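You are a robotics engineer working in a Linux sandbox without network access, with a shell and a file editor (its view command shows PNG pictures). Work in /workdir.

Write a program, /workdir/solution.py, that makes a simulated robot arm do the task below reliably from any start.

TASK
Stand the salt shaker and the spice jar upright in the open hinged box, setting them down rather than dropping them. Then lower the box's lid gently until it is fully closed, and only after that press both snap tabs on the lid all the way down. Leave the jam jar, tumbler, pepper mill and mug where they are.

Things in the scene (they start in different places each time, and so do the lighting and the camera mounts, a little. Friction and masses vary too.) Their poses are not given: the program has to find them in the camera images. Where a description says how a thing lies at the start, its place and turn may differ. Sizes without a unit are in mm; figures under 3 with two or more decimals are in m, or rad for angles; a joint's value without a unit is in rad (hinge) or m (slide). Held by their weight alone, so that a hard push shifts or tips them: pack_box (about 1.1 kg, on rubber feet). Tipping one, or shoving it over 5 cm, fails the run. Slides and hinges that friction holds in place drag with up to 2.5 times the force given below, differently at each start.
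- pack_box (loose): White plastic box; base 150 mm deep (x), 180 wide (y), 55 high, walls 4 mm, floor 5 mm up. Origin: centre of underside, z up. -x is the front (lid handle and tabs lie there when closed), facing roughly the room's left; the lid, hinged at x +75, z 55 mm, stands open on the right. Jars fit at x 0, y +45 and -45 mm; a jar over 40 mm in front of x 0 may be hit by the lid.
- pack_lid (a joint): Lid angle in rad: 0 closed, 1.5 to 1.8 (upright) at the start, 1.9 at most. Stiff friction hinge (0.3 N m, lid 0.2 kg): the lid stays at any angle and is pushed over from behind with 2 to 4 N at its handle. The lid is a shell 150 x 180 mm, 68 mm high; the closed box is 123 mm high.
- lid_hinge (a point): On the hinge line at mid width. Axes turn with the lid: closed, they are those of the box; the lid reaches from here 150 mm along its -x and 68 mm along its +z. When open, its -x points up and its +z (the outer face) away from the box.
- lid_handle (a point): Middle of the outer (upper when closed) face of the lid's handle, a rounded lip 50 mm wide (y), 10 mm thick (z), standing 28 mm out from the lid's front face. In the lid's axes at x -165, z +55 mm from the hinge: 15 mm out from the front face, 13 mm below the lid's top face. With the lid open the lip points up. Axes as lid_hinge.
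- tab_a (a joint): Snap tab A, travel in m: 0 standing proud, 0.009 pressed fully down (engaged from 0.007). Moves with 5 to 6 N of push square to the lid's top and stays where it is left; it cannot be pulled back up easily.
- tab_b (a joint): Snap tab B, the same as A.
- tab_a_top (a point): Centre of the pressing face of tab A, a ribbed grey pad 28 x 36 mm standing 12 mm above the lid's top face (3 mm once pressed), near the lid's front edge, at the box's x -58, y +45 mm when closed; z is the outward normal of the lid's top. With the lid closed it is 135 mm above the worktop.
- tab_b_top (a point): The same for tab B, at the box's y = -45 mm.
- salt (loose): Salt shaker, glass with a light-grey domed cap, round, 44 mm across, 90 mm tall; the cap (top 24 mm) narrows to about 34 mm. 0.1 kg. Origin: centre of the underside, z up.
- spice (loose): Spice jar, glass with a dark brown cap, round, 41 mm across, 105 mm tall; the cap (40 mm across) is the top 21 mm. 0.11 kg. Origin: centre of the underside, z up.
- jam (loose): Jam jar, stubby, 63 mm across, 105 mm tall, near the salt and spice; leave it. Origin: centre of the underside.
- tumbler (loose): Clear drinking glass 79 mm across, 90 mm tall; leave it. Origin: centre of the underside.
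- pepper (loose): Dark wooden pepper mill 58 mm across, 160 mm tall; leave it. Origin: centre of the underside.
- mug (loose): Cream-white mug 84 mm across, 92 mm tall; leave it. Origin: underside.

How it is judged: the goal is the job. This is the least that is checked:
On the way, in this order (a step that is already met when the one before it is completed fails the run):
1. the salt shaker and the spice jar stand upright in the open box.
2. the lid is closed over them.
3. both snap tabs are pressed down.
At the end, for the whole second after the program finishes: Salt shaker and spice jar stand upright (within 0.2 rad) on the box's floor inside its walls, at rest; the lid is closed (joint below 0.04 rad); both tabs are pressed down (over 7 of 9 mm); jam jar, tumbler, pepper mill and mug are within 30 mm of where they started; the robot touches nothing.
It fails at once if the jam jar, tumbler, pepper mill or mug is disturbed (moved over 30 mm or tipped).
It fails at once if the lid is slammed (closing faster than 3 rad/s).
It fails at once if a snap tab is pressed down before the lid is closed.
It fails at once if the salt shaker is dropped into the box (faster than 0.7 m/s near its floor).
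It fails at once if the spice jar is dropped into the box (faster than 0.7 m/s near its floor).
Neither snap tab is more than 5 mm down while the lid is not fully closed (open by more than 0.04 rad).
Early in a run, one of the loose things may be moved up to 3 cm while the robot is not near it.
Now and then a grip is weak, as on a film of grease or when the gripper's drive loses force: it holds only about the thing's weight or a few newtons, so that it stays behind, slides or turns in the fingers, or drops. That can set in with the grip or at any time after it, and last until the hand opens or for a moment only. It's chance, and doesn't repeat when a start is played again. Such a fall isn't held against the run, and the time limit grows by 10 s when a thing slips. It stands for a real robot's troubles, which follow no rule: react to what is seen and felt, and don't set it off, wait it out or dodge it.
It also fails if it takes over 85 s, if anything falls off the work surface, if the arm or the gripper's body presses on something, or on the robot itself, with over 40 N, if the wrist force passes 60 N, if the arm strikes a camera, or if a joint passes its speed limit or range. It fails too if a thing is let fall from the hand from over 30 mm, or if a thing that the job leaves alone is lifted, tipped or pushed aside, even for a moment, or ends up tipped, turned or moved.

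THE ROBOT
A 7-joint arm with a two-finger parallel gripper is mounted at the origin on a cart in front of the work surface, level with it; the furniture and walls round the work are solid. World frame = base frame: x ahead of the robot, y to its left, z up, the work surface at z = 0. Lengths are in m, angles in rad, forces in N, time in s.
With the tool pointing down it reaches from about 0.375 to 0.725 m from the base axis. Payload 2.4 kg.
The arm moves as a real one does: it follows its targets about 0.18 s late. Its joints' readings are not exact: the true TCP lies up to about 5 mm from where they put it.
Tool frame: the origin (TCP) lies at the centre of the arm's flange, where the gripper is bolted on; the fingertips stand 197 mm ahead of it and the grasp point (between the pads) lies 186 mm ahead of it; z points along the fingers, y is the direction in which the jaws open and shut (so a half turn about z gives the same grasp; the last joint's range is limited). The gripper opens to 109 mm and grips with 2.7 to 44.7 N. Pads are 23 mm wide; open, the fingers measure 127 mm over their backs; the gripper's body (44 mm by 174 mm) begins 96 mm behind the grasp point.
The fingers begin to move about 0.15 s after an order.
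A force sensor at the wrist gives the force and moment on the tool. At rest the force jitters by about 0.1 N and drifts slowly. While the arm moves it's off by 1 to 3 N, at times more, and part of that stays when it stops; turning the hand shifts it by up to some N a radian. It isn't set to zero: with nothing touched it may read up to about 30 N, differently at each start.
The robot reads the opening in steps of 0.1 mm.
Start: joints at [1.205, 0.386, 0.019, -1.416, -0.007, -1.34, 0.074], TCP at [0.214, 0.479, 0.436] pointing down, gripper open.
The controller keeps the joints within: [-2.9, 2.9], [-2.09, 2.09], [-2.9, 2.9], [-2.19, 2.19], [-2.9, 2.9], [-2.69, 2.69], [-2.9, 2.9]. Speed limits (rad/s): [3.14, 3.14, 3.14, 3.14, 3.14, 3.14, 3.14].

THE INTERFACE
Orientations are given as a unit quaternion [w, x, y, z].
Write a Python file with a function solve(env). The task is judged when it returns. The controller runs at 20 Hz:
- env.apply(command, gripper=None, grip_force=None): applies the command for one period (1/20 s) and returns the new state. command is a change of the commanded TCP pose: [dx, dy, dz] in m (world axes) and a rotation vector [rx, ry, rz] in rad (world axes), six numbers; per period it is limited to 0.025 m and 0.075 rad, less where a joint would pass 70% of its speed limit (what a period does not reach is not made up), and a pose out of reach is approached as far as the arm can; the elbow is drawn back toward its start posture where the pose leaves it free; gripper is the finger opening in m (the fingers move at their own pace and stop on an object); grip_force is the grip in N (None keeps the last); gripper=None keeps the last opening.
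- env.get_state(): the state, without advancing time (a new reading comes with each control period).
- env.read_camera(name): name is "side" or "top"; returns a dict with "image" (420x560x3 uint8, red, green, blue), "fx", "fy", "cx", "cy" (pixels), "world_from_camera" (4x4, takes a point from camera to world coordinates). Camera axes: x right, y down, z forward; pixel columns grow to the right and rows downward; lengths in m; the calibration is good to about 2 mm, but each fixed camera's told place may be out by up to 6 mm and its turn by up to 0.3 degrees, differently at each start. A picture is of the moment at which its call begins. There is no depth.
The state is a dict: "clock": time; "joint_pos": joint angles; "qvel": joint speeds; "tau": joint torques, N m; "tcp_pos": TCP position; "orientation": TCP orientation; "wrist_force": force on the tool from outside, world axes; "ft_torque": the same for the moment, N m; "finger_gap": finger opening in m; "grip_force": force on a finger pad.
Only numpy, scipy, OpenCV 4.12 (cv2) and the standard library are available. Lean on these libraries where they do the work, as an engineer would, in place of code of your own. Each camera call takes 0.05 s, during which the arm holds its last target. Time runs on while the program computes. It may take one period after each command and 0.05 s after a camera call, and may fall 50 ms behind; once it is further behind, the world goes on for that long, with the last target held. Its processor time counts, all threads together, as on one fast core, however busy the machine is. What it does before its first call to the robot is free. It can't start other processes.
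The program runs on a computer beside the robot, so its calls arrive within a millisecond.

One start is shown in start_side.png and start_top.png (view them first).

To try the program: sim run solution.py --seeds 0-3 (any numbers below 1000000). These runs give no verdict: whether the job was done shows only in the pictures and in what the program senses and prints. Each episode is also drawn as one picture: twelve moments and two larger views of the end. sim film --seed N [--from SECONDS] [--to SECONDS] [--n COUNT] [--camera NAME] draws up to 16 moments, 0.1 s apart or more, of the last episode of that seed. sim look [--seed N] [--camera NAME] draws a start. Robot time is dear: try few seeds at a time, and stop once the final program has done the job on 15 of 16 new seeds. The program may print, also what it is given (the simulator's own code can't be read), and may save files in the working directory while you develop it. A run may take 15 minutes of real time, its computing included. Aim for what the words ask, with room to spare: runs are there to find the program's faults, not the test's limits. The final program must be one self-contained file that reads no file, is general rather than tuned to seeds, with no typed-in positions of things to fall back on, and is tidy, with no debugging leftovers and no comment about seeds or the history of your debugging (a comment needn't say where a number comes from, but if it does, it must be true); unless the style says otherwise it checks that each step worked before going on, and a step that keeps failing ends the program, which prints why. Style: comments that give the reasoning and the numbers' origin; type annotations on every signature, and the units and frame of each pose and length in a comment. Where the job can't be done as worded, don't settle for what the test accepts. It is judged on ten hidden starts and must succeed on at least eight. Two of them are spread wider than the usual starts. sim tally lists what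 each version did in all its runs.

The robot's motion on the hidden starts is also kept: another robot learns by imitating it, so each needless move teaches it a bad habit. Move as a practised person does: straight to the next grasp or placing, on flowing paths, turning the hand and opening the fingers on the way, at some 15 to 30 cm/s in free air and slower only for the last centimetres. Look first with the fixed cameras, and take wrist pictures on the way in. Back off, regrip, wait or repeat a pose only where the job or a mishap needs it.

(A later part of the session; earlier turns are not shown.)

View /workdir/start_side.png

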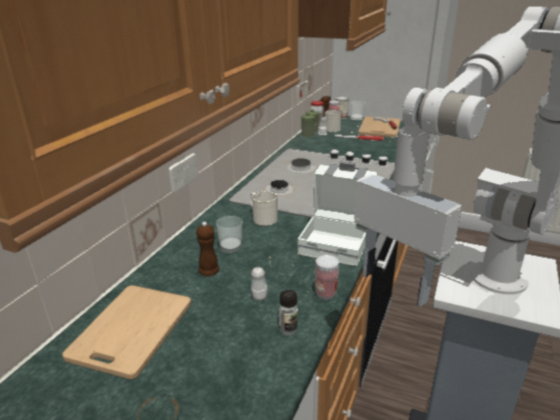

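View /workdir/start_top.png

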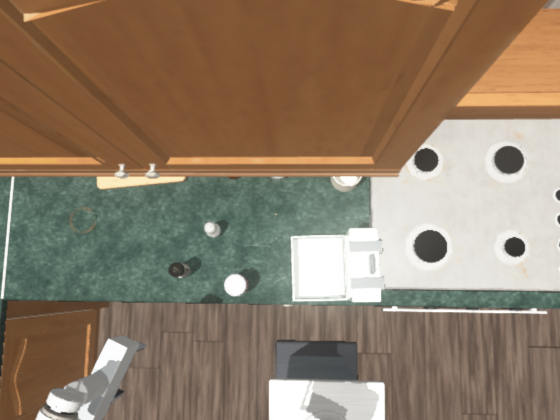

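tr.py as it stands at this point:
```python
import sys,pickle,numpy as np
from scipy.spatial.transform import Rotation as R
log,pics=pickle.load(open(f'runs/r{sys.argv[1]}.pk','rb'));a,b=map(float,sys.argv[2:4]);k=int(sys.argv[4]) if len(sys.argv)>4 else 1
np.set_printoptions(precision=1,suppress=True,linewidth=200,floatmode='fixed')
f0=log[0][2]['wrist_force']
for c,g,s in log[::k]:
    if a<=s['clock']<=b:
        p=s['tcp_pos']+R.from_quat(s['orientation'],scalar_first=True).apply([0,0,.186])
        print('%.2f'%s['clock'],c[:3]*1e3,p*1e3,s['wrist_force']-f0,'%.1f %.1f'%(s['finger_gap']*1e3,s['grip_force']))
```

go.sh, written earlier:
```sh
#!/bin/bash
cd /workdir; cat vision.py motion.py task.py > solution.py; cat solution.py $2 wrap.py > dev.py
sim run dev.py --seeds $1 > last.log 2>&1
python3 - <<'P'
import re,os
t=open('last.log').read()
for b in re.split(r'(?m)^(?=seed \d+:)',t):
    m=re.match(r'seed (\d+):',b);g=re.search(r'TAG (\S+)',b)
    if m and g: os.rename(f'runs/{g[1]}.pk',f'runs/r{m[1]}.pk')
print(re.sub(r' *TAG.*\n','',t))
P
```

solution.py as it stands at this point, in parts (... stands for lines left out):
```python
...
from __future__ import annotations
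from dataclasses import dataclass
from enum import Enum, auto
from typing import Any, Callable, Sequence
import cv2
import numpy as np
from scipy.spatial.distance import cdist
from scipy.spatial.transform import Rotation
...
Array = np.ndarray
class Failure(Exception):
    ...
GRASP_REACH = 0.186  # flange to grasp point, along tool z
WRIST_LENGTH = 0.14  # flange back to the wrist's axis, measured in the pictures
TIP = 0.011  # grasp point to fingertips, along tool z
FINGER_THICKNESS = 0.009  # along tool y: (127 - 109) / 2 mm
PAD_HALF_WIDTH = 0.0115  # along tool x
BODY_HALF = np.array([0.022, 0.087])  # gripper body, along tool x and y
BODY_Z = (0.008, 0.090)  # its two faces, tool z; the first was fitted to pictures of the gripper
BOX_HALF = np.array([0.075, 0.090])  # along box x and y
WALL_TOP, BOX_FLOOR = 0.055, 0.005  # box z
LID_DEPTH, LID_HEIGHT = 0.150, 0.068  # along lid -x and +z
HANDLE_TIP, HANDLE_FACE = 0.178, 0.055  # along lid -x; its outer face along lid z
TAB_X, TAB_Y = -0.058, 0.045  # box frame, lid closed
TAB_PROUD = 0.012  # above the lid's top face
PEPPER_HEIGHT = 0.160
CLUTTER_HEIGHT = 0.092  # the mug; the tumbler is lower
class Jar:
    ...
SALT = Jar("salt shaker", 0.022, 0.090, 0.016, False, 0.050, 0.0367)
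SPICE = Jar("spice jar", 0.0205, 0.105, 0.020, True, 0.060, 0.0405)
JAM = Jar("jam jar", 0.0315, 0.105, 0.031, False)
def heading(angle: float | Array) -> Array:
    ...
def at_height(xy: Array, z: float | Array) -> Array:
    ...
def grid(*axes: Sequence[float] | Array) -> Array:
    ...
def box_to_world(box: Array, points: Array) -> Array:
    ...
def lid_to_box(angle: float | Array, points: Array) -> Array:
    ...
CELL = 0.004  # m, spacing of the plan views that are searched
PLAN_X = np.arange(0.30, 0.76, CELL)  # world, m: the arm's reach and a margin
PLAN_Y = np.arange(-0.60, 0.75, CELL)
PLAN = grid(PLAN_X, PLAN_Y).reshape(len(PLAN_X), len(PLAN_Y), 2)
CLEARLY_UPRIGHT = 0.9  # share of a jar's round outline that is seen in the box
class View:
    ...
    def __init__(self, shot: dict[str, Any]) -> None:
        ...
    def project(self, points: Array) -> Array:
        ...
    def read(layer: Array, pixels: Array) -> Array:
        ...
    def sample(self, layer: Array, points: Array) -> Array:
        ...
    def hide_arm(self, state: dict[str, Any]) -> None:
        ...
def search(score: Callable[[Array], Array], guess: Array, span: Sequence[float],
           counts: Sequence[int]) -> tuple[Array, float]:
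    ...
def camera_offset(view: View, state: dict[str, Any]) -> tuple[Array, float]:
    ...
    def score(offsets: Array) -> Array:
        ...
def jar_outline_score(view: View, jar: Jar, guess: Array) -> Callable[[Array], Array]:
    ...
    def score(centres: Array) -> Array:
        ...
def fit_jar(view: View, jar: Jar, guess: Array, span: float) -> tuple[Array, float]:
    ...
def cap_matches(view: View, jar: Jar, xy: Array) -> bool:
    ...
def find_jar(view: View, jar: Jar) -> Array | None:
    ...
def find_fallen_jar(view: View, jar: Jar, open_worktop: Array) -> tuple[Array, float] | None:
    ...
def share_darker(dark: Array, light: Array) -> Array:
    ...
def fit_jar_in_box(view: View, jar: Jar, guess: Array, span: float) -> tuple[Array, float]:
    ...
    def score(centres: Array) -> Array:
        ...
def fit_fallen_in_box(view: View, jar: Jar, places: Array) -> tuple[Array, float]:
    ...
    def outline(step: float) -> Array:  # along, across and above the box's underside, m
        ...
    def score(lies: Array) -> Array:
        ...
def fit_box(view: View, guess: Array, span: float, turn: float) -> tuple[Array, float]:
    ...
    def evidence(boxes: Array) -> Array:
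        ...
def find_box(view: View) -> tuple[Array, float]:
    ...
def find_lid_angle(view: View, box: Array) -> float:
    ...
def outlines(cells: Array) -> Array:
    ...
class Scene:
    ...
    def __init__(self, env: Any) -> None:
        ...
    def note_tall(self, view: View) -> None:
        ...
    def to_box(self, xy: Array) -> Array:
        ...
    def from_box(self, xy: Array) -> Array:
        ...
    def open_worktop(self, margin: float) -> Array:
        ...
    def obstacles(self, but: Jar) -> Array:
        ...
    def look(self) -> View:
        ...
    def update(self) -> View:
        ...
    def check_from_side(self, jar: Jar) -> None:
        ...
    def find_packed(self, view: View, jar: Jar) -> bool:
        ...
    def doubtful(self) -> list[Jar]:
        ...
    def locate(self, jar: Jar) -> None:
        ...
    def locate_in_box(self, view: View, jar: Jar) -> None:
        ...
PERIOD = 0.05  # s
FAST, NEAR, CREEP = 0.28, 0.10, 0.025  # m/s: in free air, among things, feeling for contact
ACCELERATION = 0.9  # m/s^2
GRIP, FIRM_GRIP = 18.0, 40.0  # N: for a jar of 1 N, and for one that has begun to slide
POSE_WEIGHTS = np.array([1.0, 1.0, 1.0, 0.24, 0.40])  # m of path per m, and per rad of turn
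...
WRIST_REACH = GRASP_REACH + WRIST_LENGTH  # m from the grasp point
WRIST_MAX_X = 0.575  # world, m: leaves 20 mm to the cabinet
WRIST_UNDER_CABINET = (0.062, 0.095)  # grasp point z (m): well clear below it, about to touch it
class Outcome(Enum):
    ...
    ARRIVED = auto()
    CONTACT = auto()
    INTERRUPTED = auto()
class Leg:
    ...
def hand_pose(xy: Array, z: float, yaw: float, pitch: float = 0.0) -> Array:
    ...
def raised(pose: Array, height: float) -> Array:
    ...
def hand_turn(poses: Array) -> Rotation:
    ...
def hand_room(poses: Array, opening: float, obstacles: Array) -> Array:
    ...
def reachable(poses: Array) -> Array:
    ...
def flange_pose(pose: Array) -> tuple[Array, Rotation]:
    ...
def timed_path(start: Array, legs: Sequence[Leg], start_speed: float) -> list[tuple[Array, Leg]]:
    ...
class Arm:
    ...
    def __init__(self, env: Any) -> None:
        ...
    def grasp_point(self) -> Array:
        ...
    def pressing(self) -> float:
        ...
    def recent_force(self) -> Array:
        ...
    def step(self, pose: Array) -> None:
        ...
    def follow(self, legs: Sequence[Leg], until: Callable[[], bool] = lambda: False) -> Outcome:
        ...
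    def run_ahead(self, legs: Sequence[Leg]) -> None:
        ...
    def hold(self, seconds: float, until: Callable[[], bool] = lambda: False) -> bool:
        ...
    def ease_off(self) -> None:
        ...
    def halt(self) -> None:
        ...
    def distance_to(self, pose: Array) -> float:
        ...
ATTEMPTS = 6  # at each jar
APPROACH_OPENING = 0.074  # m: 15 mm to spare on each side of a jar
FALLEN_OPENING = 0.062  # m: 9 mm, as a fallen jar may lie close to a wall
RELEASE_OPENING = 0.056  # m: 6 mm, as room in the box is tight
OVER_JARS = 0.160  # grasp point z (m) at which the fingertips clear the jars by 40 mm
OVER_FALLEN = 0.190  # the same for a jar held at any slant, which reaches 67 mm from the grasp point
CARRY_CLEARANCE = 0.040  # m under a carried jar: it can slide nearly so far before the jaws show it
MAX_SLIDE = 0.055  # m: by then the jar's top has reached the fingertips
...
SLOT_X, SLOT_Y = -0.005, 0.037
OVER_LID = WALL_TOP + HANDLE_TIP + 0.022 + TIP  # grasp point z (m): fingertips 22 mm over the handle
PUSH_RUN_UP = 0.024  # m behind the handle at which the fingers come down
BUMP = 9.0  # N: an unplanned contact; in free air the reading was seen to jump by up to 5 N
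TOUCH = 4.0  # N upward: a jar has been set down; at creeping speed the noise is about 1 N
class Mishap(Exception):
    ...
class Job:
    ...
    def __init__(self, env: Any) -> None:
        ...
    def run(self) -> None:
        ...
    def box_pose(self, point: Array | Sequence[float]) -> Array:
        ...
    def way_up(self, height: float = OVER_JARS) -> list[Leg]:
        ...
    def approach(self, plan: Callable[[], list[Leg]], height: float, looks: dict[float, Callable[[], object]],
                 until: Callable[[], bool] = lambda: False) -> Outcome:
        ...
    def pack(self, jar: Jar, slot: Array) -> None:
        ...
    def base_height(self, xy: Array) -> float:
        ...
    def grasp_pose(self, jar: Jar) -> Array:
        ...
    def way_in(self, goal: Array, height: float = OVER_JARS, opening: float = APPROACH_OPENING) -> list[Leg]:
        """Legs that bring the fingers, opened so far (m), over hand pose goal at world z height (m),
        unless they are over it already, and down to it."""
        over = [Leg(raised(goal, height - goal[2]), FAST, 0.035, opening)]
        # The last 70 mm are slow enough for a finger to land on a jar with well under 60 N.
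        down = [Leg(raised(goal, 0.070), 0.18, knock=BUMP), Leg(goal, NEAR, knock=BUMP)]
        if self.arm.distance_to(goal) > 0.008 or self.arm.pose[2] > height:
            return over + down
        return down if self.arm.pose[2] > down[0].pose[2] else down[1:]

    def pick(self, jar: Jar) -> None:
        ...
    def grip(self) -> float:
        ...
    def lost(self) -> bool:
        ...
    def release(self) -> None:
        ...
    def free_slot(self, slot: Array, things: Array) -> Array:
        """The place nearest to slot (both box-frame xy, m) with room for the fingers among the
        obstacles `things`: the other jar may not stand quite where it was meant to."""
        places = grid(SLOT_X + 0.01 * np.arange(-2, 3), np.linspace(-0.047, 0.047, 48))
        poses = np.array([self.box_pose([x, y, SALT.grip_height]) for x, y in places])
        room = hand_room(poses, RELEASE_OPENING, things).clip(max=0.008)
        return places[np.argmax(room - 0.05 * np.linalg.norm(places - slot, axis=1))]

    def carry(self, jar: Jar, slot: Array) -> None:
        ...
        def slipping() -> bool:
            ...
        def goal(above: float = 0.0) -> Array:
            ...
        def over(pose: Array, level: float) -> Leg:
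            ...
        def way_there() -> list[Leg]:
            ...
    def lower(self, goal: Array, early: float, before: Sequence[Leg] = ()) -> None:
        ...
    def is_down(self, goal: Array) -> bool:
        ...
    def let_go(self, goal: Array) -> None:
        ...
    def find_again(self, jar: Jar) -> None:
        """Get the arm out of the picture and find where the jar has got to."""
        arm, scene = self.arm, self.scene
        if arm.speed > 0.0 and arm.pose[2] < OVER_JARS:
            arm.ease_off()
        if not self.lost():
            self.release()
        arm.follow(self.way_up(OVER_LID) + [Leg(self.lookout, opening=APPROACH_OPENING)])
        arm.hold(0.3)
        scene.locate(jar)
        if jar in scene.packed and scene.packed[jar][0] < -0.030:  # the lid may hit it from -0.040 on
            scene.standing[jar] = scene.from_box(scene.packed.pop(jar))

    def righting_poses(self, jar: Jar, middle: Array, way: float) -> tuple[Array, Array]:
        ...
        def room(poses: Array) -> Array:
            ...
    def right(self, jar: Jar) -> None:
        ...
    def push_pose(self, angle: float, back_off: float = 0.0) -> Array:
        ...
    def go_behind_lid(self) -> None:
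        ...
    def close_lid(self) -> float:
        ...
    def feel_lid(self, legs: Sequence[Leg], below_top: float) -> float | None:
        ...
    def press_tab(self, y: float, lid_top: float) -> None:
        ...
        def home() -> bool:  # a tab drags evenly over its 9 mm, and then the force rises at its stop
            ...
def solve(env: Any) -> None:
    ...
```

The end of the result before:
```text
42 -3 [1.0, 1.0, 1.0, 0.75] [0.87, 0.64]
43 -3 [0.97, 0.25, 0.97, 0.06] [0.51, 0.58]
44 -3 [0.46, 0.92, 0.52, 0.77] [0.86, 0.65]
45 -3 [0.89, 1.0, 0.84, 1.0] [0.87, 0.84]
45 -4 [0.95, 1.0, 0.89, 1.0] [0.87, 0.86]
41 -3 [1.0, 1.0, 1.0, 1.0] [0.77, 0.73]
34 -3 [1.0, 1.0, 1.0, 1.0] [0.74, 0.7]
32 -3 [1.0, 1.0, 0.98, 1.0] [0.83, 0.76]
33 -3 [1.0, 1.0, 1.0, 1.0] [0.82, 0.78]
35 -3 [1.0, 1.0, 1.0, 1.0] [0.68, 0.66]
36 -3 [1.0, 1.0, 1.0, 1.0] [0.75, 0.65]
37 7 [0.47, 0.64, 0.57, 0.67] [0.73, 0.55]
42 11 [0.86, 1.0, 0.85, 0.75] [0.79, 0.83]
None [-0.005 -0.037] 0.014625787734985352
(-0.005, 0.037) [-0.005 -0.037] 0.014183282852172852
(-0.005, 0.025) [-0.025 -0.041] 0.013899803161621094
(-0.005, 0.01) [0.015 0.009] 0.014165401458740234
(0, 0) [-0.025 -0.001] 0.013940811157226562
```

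```bash
cd /workdir; python3 - <<'E'
def rep(s,a,b):
    assert s.count(a)==1,(s.count(a),a); return s.replace(a,b)
s=open('solution.py').read()
s=rep(s,'''        room = hand_room(poses, RELEASE_OPENING, things).clip(max=0.008)
''','''        jar_room = (cdist(poses[:, :2], things[:, :2]) - things[:, 2]).min(axis=1) - SALT.radius
        room = np.minimum(hand_room(poses, RELEASE_OPENING, things), jar_room).clip(max=0.008)
''')
s=rep(s,"with room for the fingers among the\n        obstacles","with room for jar and fingers among\n        the obstacles")
s=rep(s,"if self.arm.distance_to(goal) > 0.008 or","if self.arm.distance_to(goal) > 0.012 or")
s=rep(s,'''        if jar in scene.packed and scene.packed[jar][0] < -0.030:  # the lid may hit it from -0.040 on
            scene.standing[jar] = scene.from_box(scene.packed.pop(jar))
''','''        if jar in scene.packed:  # it may stay, unless it is in the way of the lid or of the other jar
            x, y = scene.packed[jar]
            if x < -0.030 or (len(scene.packed) == 1 and abs(y) < 0.020):
                scene.standing[jar] = scene.from_box(scene.packed.pop(jar))
''')
open('solution.py','w').write(s)
E
./go.sh 40,42,45,44,23,17 dbg.py | grep -v -E "printed|drawn"; python3 tr.py 40 0.3 3.0
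```

```text
seed 40: ran (24.02 s, 0.23 s of it while the program computed)
  peaks (forces smoothed over 0.04 s; joint_speed as a share of its limit): {'wrist_N': 19.49, 'joint_speed': 0.27}
    SIDE moved spice jar [-24.  12.]
    carry spic [ 0.423  0.272  0.06  -0.175  0.   ] room 50
    set 6.3s gap 40.4 dz 1.1
    inbox spic [-4. -1.] 1.0
    carry salt [ 0.404  0.423  0.05  -0.179  0.   ] room 50
    set 13.5s gap 37.0 dz -0.2
    inbox spic [-2.  0.] 1.0
    inbox salt [-2. -2.] 1.0
    lid 0.12075551960556258
    tab left 3.0 mm above lid
    tab left 2.6 mm above lid
    Done: both jars packed, lid closed, both tabs pressed.
seed 42: ran (23.33 s, 0.23 s of it while the program computed)
  peaks (forces smoothed over 0.04 s; joint_speed as a share of its limit): {'wrist_N': 23.12, 'joint_speed': 0.34}
    carry salt [0.419 0.228 0.05  0.084 0.   ] room 50
    moved 4.33 {'box': [-27.0, 9.0, 0.0]}
    set 5.8s gap 36.8 dz -0.9
    inbox salt [2. 0.] 1.0
    carry spic [0.4   0.434 0.06  0.075 0.   ] room 50
    set 12.7s gap 40.5 dz -0.0
    inbox salt [-1.  2.] 1.0
    inbox spic [-1.  1.] 1.0
    lid 0.1209442355561888
    tab left 2.9 mm above lid
    tab left 2.5 mm above lid
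    Done: both jars packed, lid closed, both tabs pressed.
seed 45: ran (22.19 s, 0.24 s of it while the program computed)
  peaks (forces smoothed over 0.04 s; joint_speed as a share of its limit): {'wrist_N': 26.49, 'joint_speed': 0.36}
    carry salt [0.416 0.201 0.05  0.125 0.   ] room 50
    set 5.8s gap 37.0 dz -0.9
    moved 5.94 {'spic': [-7.0, -28.0]}
    inbox salt [-1. -1.] 0.97
    carry spic [0.508 0.25  0.06  0.125 0.   ] room 50
    set 11.5s gap 40.5 dz -1.4
    inbox salt [-3.  1.] 0.93
    inbox spic [-5.  3.] 1.0
    lid 0.12078730223485495
    tab left 2.8 mm above lid
    tab left 2.5 mm above lid
    Done: both jars packed, lid closed, both tabs pressed.
seed 44: ran (24.68 s, 0.23 s of it while the program computed)
  peaks (forces smoothed over 0.04 s; joint_speed as a share of its limit): {'wrist_N': 29.68, 'joint_speed': 0.28}
    SIDE moved salt shaker [-22. -10.]
    carry salt [0.535 0.277 0.05  0.198 0.   ] room 42
    set 6.5s gap 36.2 dz -0.4
    inbox salt [ 2. -1.] 0.93
    carry spic [0.412 0.43  0.06  0.19  0.   ] room 50
    set 14.1s gap 40.5 dz -0.0
    inbox salt [-2. -1.] 0.96
    inbox spic [-1. -1.] 1.0
    lid 0.12097901502352904
    tab left 2.7 mm above lid
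    tab left 2.6 mm above lid
    Done: both jars packed, lid closed, both tabs pressed.
seed 23: ran (22.79 s, 0.19 s of it while the program computed)
  peaks (forces smoothed over 0.04 s; joint_speed as a share of its limit): {'wrist_N': 20.54, 'joint_speed': 0.27}
    carry spic [ 0.467  0.244  0.06  -0.155  0.   ] room 50
    set 5.6s gap 40.4 dz 2.1
    inbox spic [-1.  2.] 1.0
    carry salt [ 0.535  0.356  0.05  -0.154  0.   ] room 42
    set 11.9s gap 36.6 dz -0.3
    inbox spic [2. 2.] 1.0
    inbox salt [5. 9.] 1.0
    lid 0.12070592156674295
    tab left 3.0 mm above lid
    tab left 2.6 mm above lid
    Done: both jars packed, lid closed, both tabs pressed.
seed 17: ran (23.08 s, 0.18 s of it while the program computed)
  peaks (forces smoothed over 0.04 s; joint_speed as a share of its limit): {'wrist_N': 18.81, 'joint_speed': 0.3}
    carry spic [ 0.464  0.229  0.06  -0.05   0.   ] room 50
    moved 4.38 {'box': [16.0, 16.0, 0.0]}
    set 5.8s gap 40.5 dz -0.5
    inbox spic [0. 1.] 1.0
    carry salt [ 0.508  0.349  0.05  -0.05   0.   ] room 31
    set 12.2s gap 37.0 dz -0.5
    inbox spic [0. 2.] 1.0
    inbox salt [0. 0.] 1.0
    lid 0.12072657633423478
    tab left 3.0 mm above lid
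    tab left 2.6 mm above lid
    Done: both jars packed, lid closed, both tabs pressed.
6 run

0.38 [ 0.1 -0.7 -0.3] [213.2 479.2 248.7] [0.0 0.0 0.0] 108.9 0.0
0.42 [ 2.3 -2.2 -0.9] [213.2 479.2 248.7] [-0.3 -0.3 -0.5] 108.9 0.0
0.47 [ 3.9 -3.7 -1.5] [213.6 479.1 248.9] [-0.5 -0.2 -0.1] 108.9 0.0
0.53 [ 5.4 -5.1 -2.1] [214.1 478.7 248.8] [-0.3 -0.4 -0.2] 105.8 0.0
0.57 [ 7.0 -6.6 -2.7] [214.5 477.5 248.0] [-2.8  1.0 -0.3] 99.9 0.0
0.62 [ 8.5 -8.1 -3.3] [218.7 473.9 246.6] [-1.8  0.2 -0.0] 93.0 0.0
0.68 [ 9.6 -9.1 -3.7] [224.6 468.9 244.8] [-0.6 -0.6 -0.8] 85.8 0.0
0.72 [ 9.7 -9.1 -3.7] [231.4 462.8 242.5] [-0.4 -0.2  0.8] 78.9 0.0
0.78 [ 9.7 -9.1 -3.7] [239.3 455.7 239.6] [-0.9 -0.3  1.4] 75.8 0.0
0.82 [ 9.7 -9.1 -3.7] [248.0 447.8 236.4] [-0.6  0.0 -0.9] 74.6 0.0
0.88 [ 9.7 -9.1 -3.7] [257.2 439.4 233.1] [-1.4 -1.0 -0.5] 74.2 0.0
0.93 [ 9.7 -9.1 -3.7] [266.6 430.7 229.6] [-1.4 -0.5 -1.2] 74.1 0.0
0.97 [ 9.7 -9.1 -3.7] [276.1 421.8 226.0] [-0.5  0.1 -0.5] 74.0 0.0
1.02 [ 9.7 -9.1 -3.7] [285.7 412.7 222.4] [-0.6 -1.4 -0.4] 74.0 0.0
1.07 [ 9.7 -9.1 -3.7] [295.3 403.6 218.8] [ 0.1 -0.6  0.1] 74.0 0.0
1.12 [ 9.7 -9.1 -3.7] [304.8 394.4 215.3] [ 1.1  0.1 -0.5] 74.0 0.0
1.18 [ 9.7 -9.1 -3.7] [314.5 385.3 212.2] [-0.8 -0.3  0.7] 74.0 0.0
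1.23 [ 9.7 -9.1 -3.7] [324.1 376.1 209.3] [-1.0 -0.4  1.0] 74.0 0.0
1.27 [ 9.7 -9.1 -3.7] [333.5 366.7 206.0] [-0.3 -0.9  1.2] 74.0 0.0
1.32 [ 17.2 -16.2  -6.5] [343.1 357.7 202.5] [-0.3  0.2  0.4] 74.0 0.0
1.43 [ 11.9 -11.1  -4.5] [364.8 338.2 194.6] [-0.3  1.4 -1.7] 74.0 0.0
1.48 [ 9.7 -9.1 -3.7] [375.9 327.7 191.2] [ 0.5 -1.4 -0.8] 74.0 0.0
1.52 [ 9.7 -9.1 -3.7] [384.7 318.8 187.8] [ 0.5 -0.5  0.0] 74.0 0.0
1.57 [ 9.6 -8.9 -3.6] [393.0 310.8 184.2] [-0.8  0.9 -0.2] 74.0 0.0
1.62 [ 8.3 -7.7 -3.1] [401.7 303.0 180.5] [-0.3  0.8 -0.2] 74.0 0.0
1.68 [ 6.6 -6.1 -2.9] [410.3 294.8 176.5] [-1.1  0.4 -2.1] 74.0 0.0
1.73 [ 6.7 -6.2 -7.8] [419.2 285.5 172.6] [ 1.1 -0.8 -0.5] 74.0 0.0
1.82 [-6.3  3.2  1.5] [436.3 267.9 164.7] [-0.2 -1.7  0.5] 74.0 0.0
1.88 [-7.2  3.6  1.5] [441.6 261.7 162.4] [ 1.5 -1.8  0.4] 74.0 0.0
1.93 [-5.4  2.7 -1.0] [442.9 261.0 161.4] [ 1.5 -0.8  0.2] 74.0 0.0
1.98 [-3.2  1.6 -3.8] [439.8 263.2 159.5] [ 0.5 -2.2 -0.1] 74.0 0.0
2.02 [-1.3  0.6 -6.8] [435.1 267.2 157.6] [-0.5  0.0  1.1] 74.0 0.0
2.08 [-0.0  0.0 -8.5] [430.4 270.5 155.3] [ 0.0 -0.8  0.4] 74.0 0.0
2.12 [ 0.0  0.0 -6.7] [426.5 272.3 151.7] [ 0.2 -0.4 -0.6] 74.0 0.0
2.17 [ 0.0  0.0 -5.1] [425.2 272.9 147.4] [-0.4 -0.6 -0.1] 74.0 0.0
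2.23 [ 0.0  0.0 -5.0] [424.3 273.3 141.9] [-0.1 -0.7 -0.1] 74.0 0.0
2.27 [ 0.0  0.0 -5.0] [423.8 273.2 136.3] [-0.4 -0.1  0.3] 74.0 0.0
2.33 [ 0.0  0.0 -5.0] [423.7 273.1 130.7] [-0.5  0.1  0.2] 74.0 0.0
2.38 [ 0.0  0.0 -5.0] [423.8 273.0 125.2] [ 0.2 -0.2  0.4] 74.0 0.0
2.42 [ 0.0  0.0 -5.0] [423.8 272.8 119.8] [0.3 0.3 0.7] 74.0 0.0
2.48 [ 0.0  0.0 -5.0] [423.8 272.9 114.5] [-0.3 -0.3  0.0] 74.0 0.0
2.52 [ 0.0  0.0 -5.0] [423.7 273.0 109.2] [-0.4 -0.4 -0.3] 74.0 0.0
2.58 [ 0.0  0.0 -5.0] [423.7 273.1 104.1] [-0.6 -0.7 -0.9] 74.0 0.0
2.62 [ 0.0  0.0 -5.0] [423.8 272.9  98.9] [-0.7 -0.9 -0.9] 74.0 0.0
2.67 [ 0.0  0.0 -5.0] [423.9 272.8  93.8] [-0.4 -0.3 -0.2] 74.0 0.0
2.73 [ 0.0  0.0 -5.0] [424.0 272.6  88.8] [ 0.1 -0.5  0.1] 74.0 0.0
2.77 [ 0.0  0.0 -5.0] [424.1 272.5  83.7] [ 0.6 -0.2 -0.0] 74.0 0.0
2.83 [ 0.0  0.0 -3.8] [424.2 272.4  78.7] [ 1.0 -0.2 -0.0] 74.0 0.0
2.88 [ 0.0  0.0 -1.4] [424.2 272.3  73.8] [ 0.8 -0.2 -0.9] 74.0 0.0
2.92 [ 0.0  0.0 -0.2] [424.2 272.1  69.5] [ 0.3 -0.6 -0.7] 74.0 0.0
2.98 [0.0 0.0 0.0] [424.1 272.0  66.3] [ 0.3 -0.1 -1.1] 74.0 0.0
```

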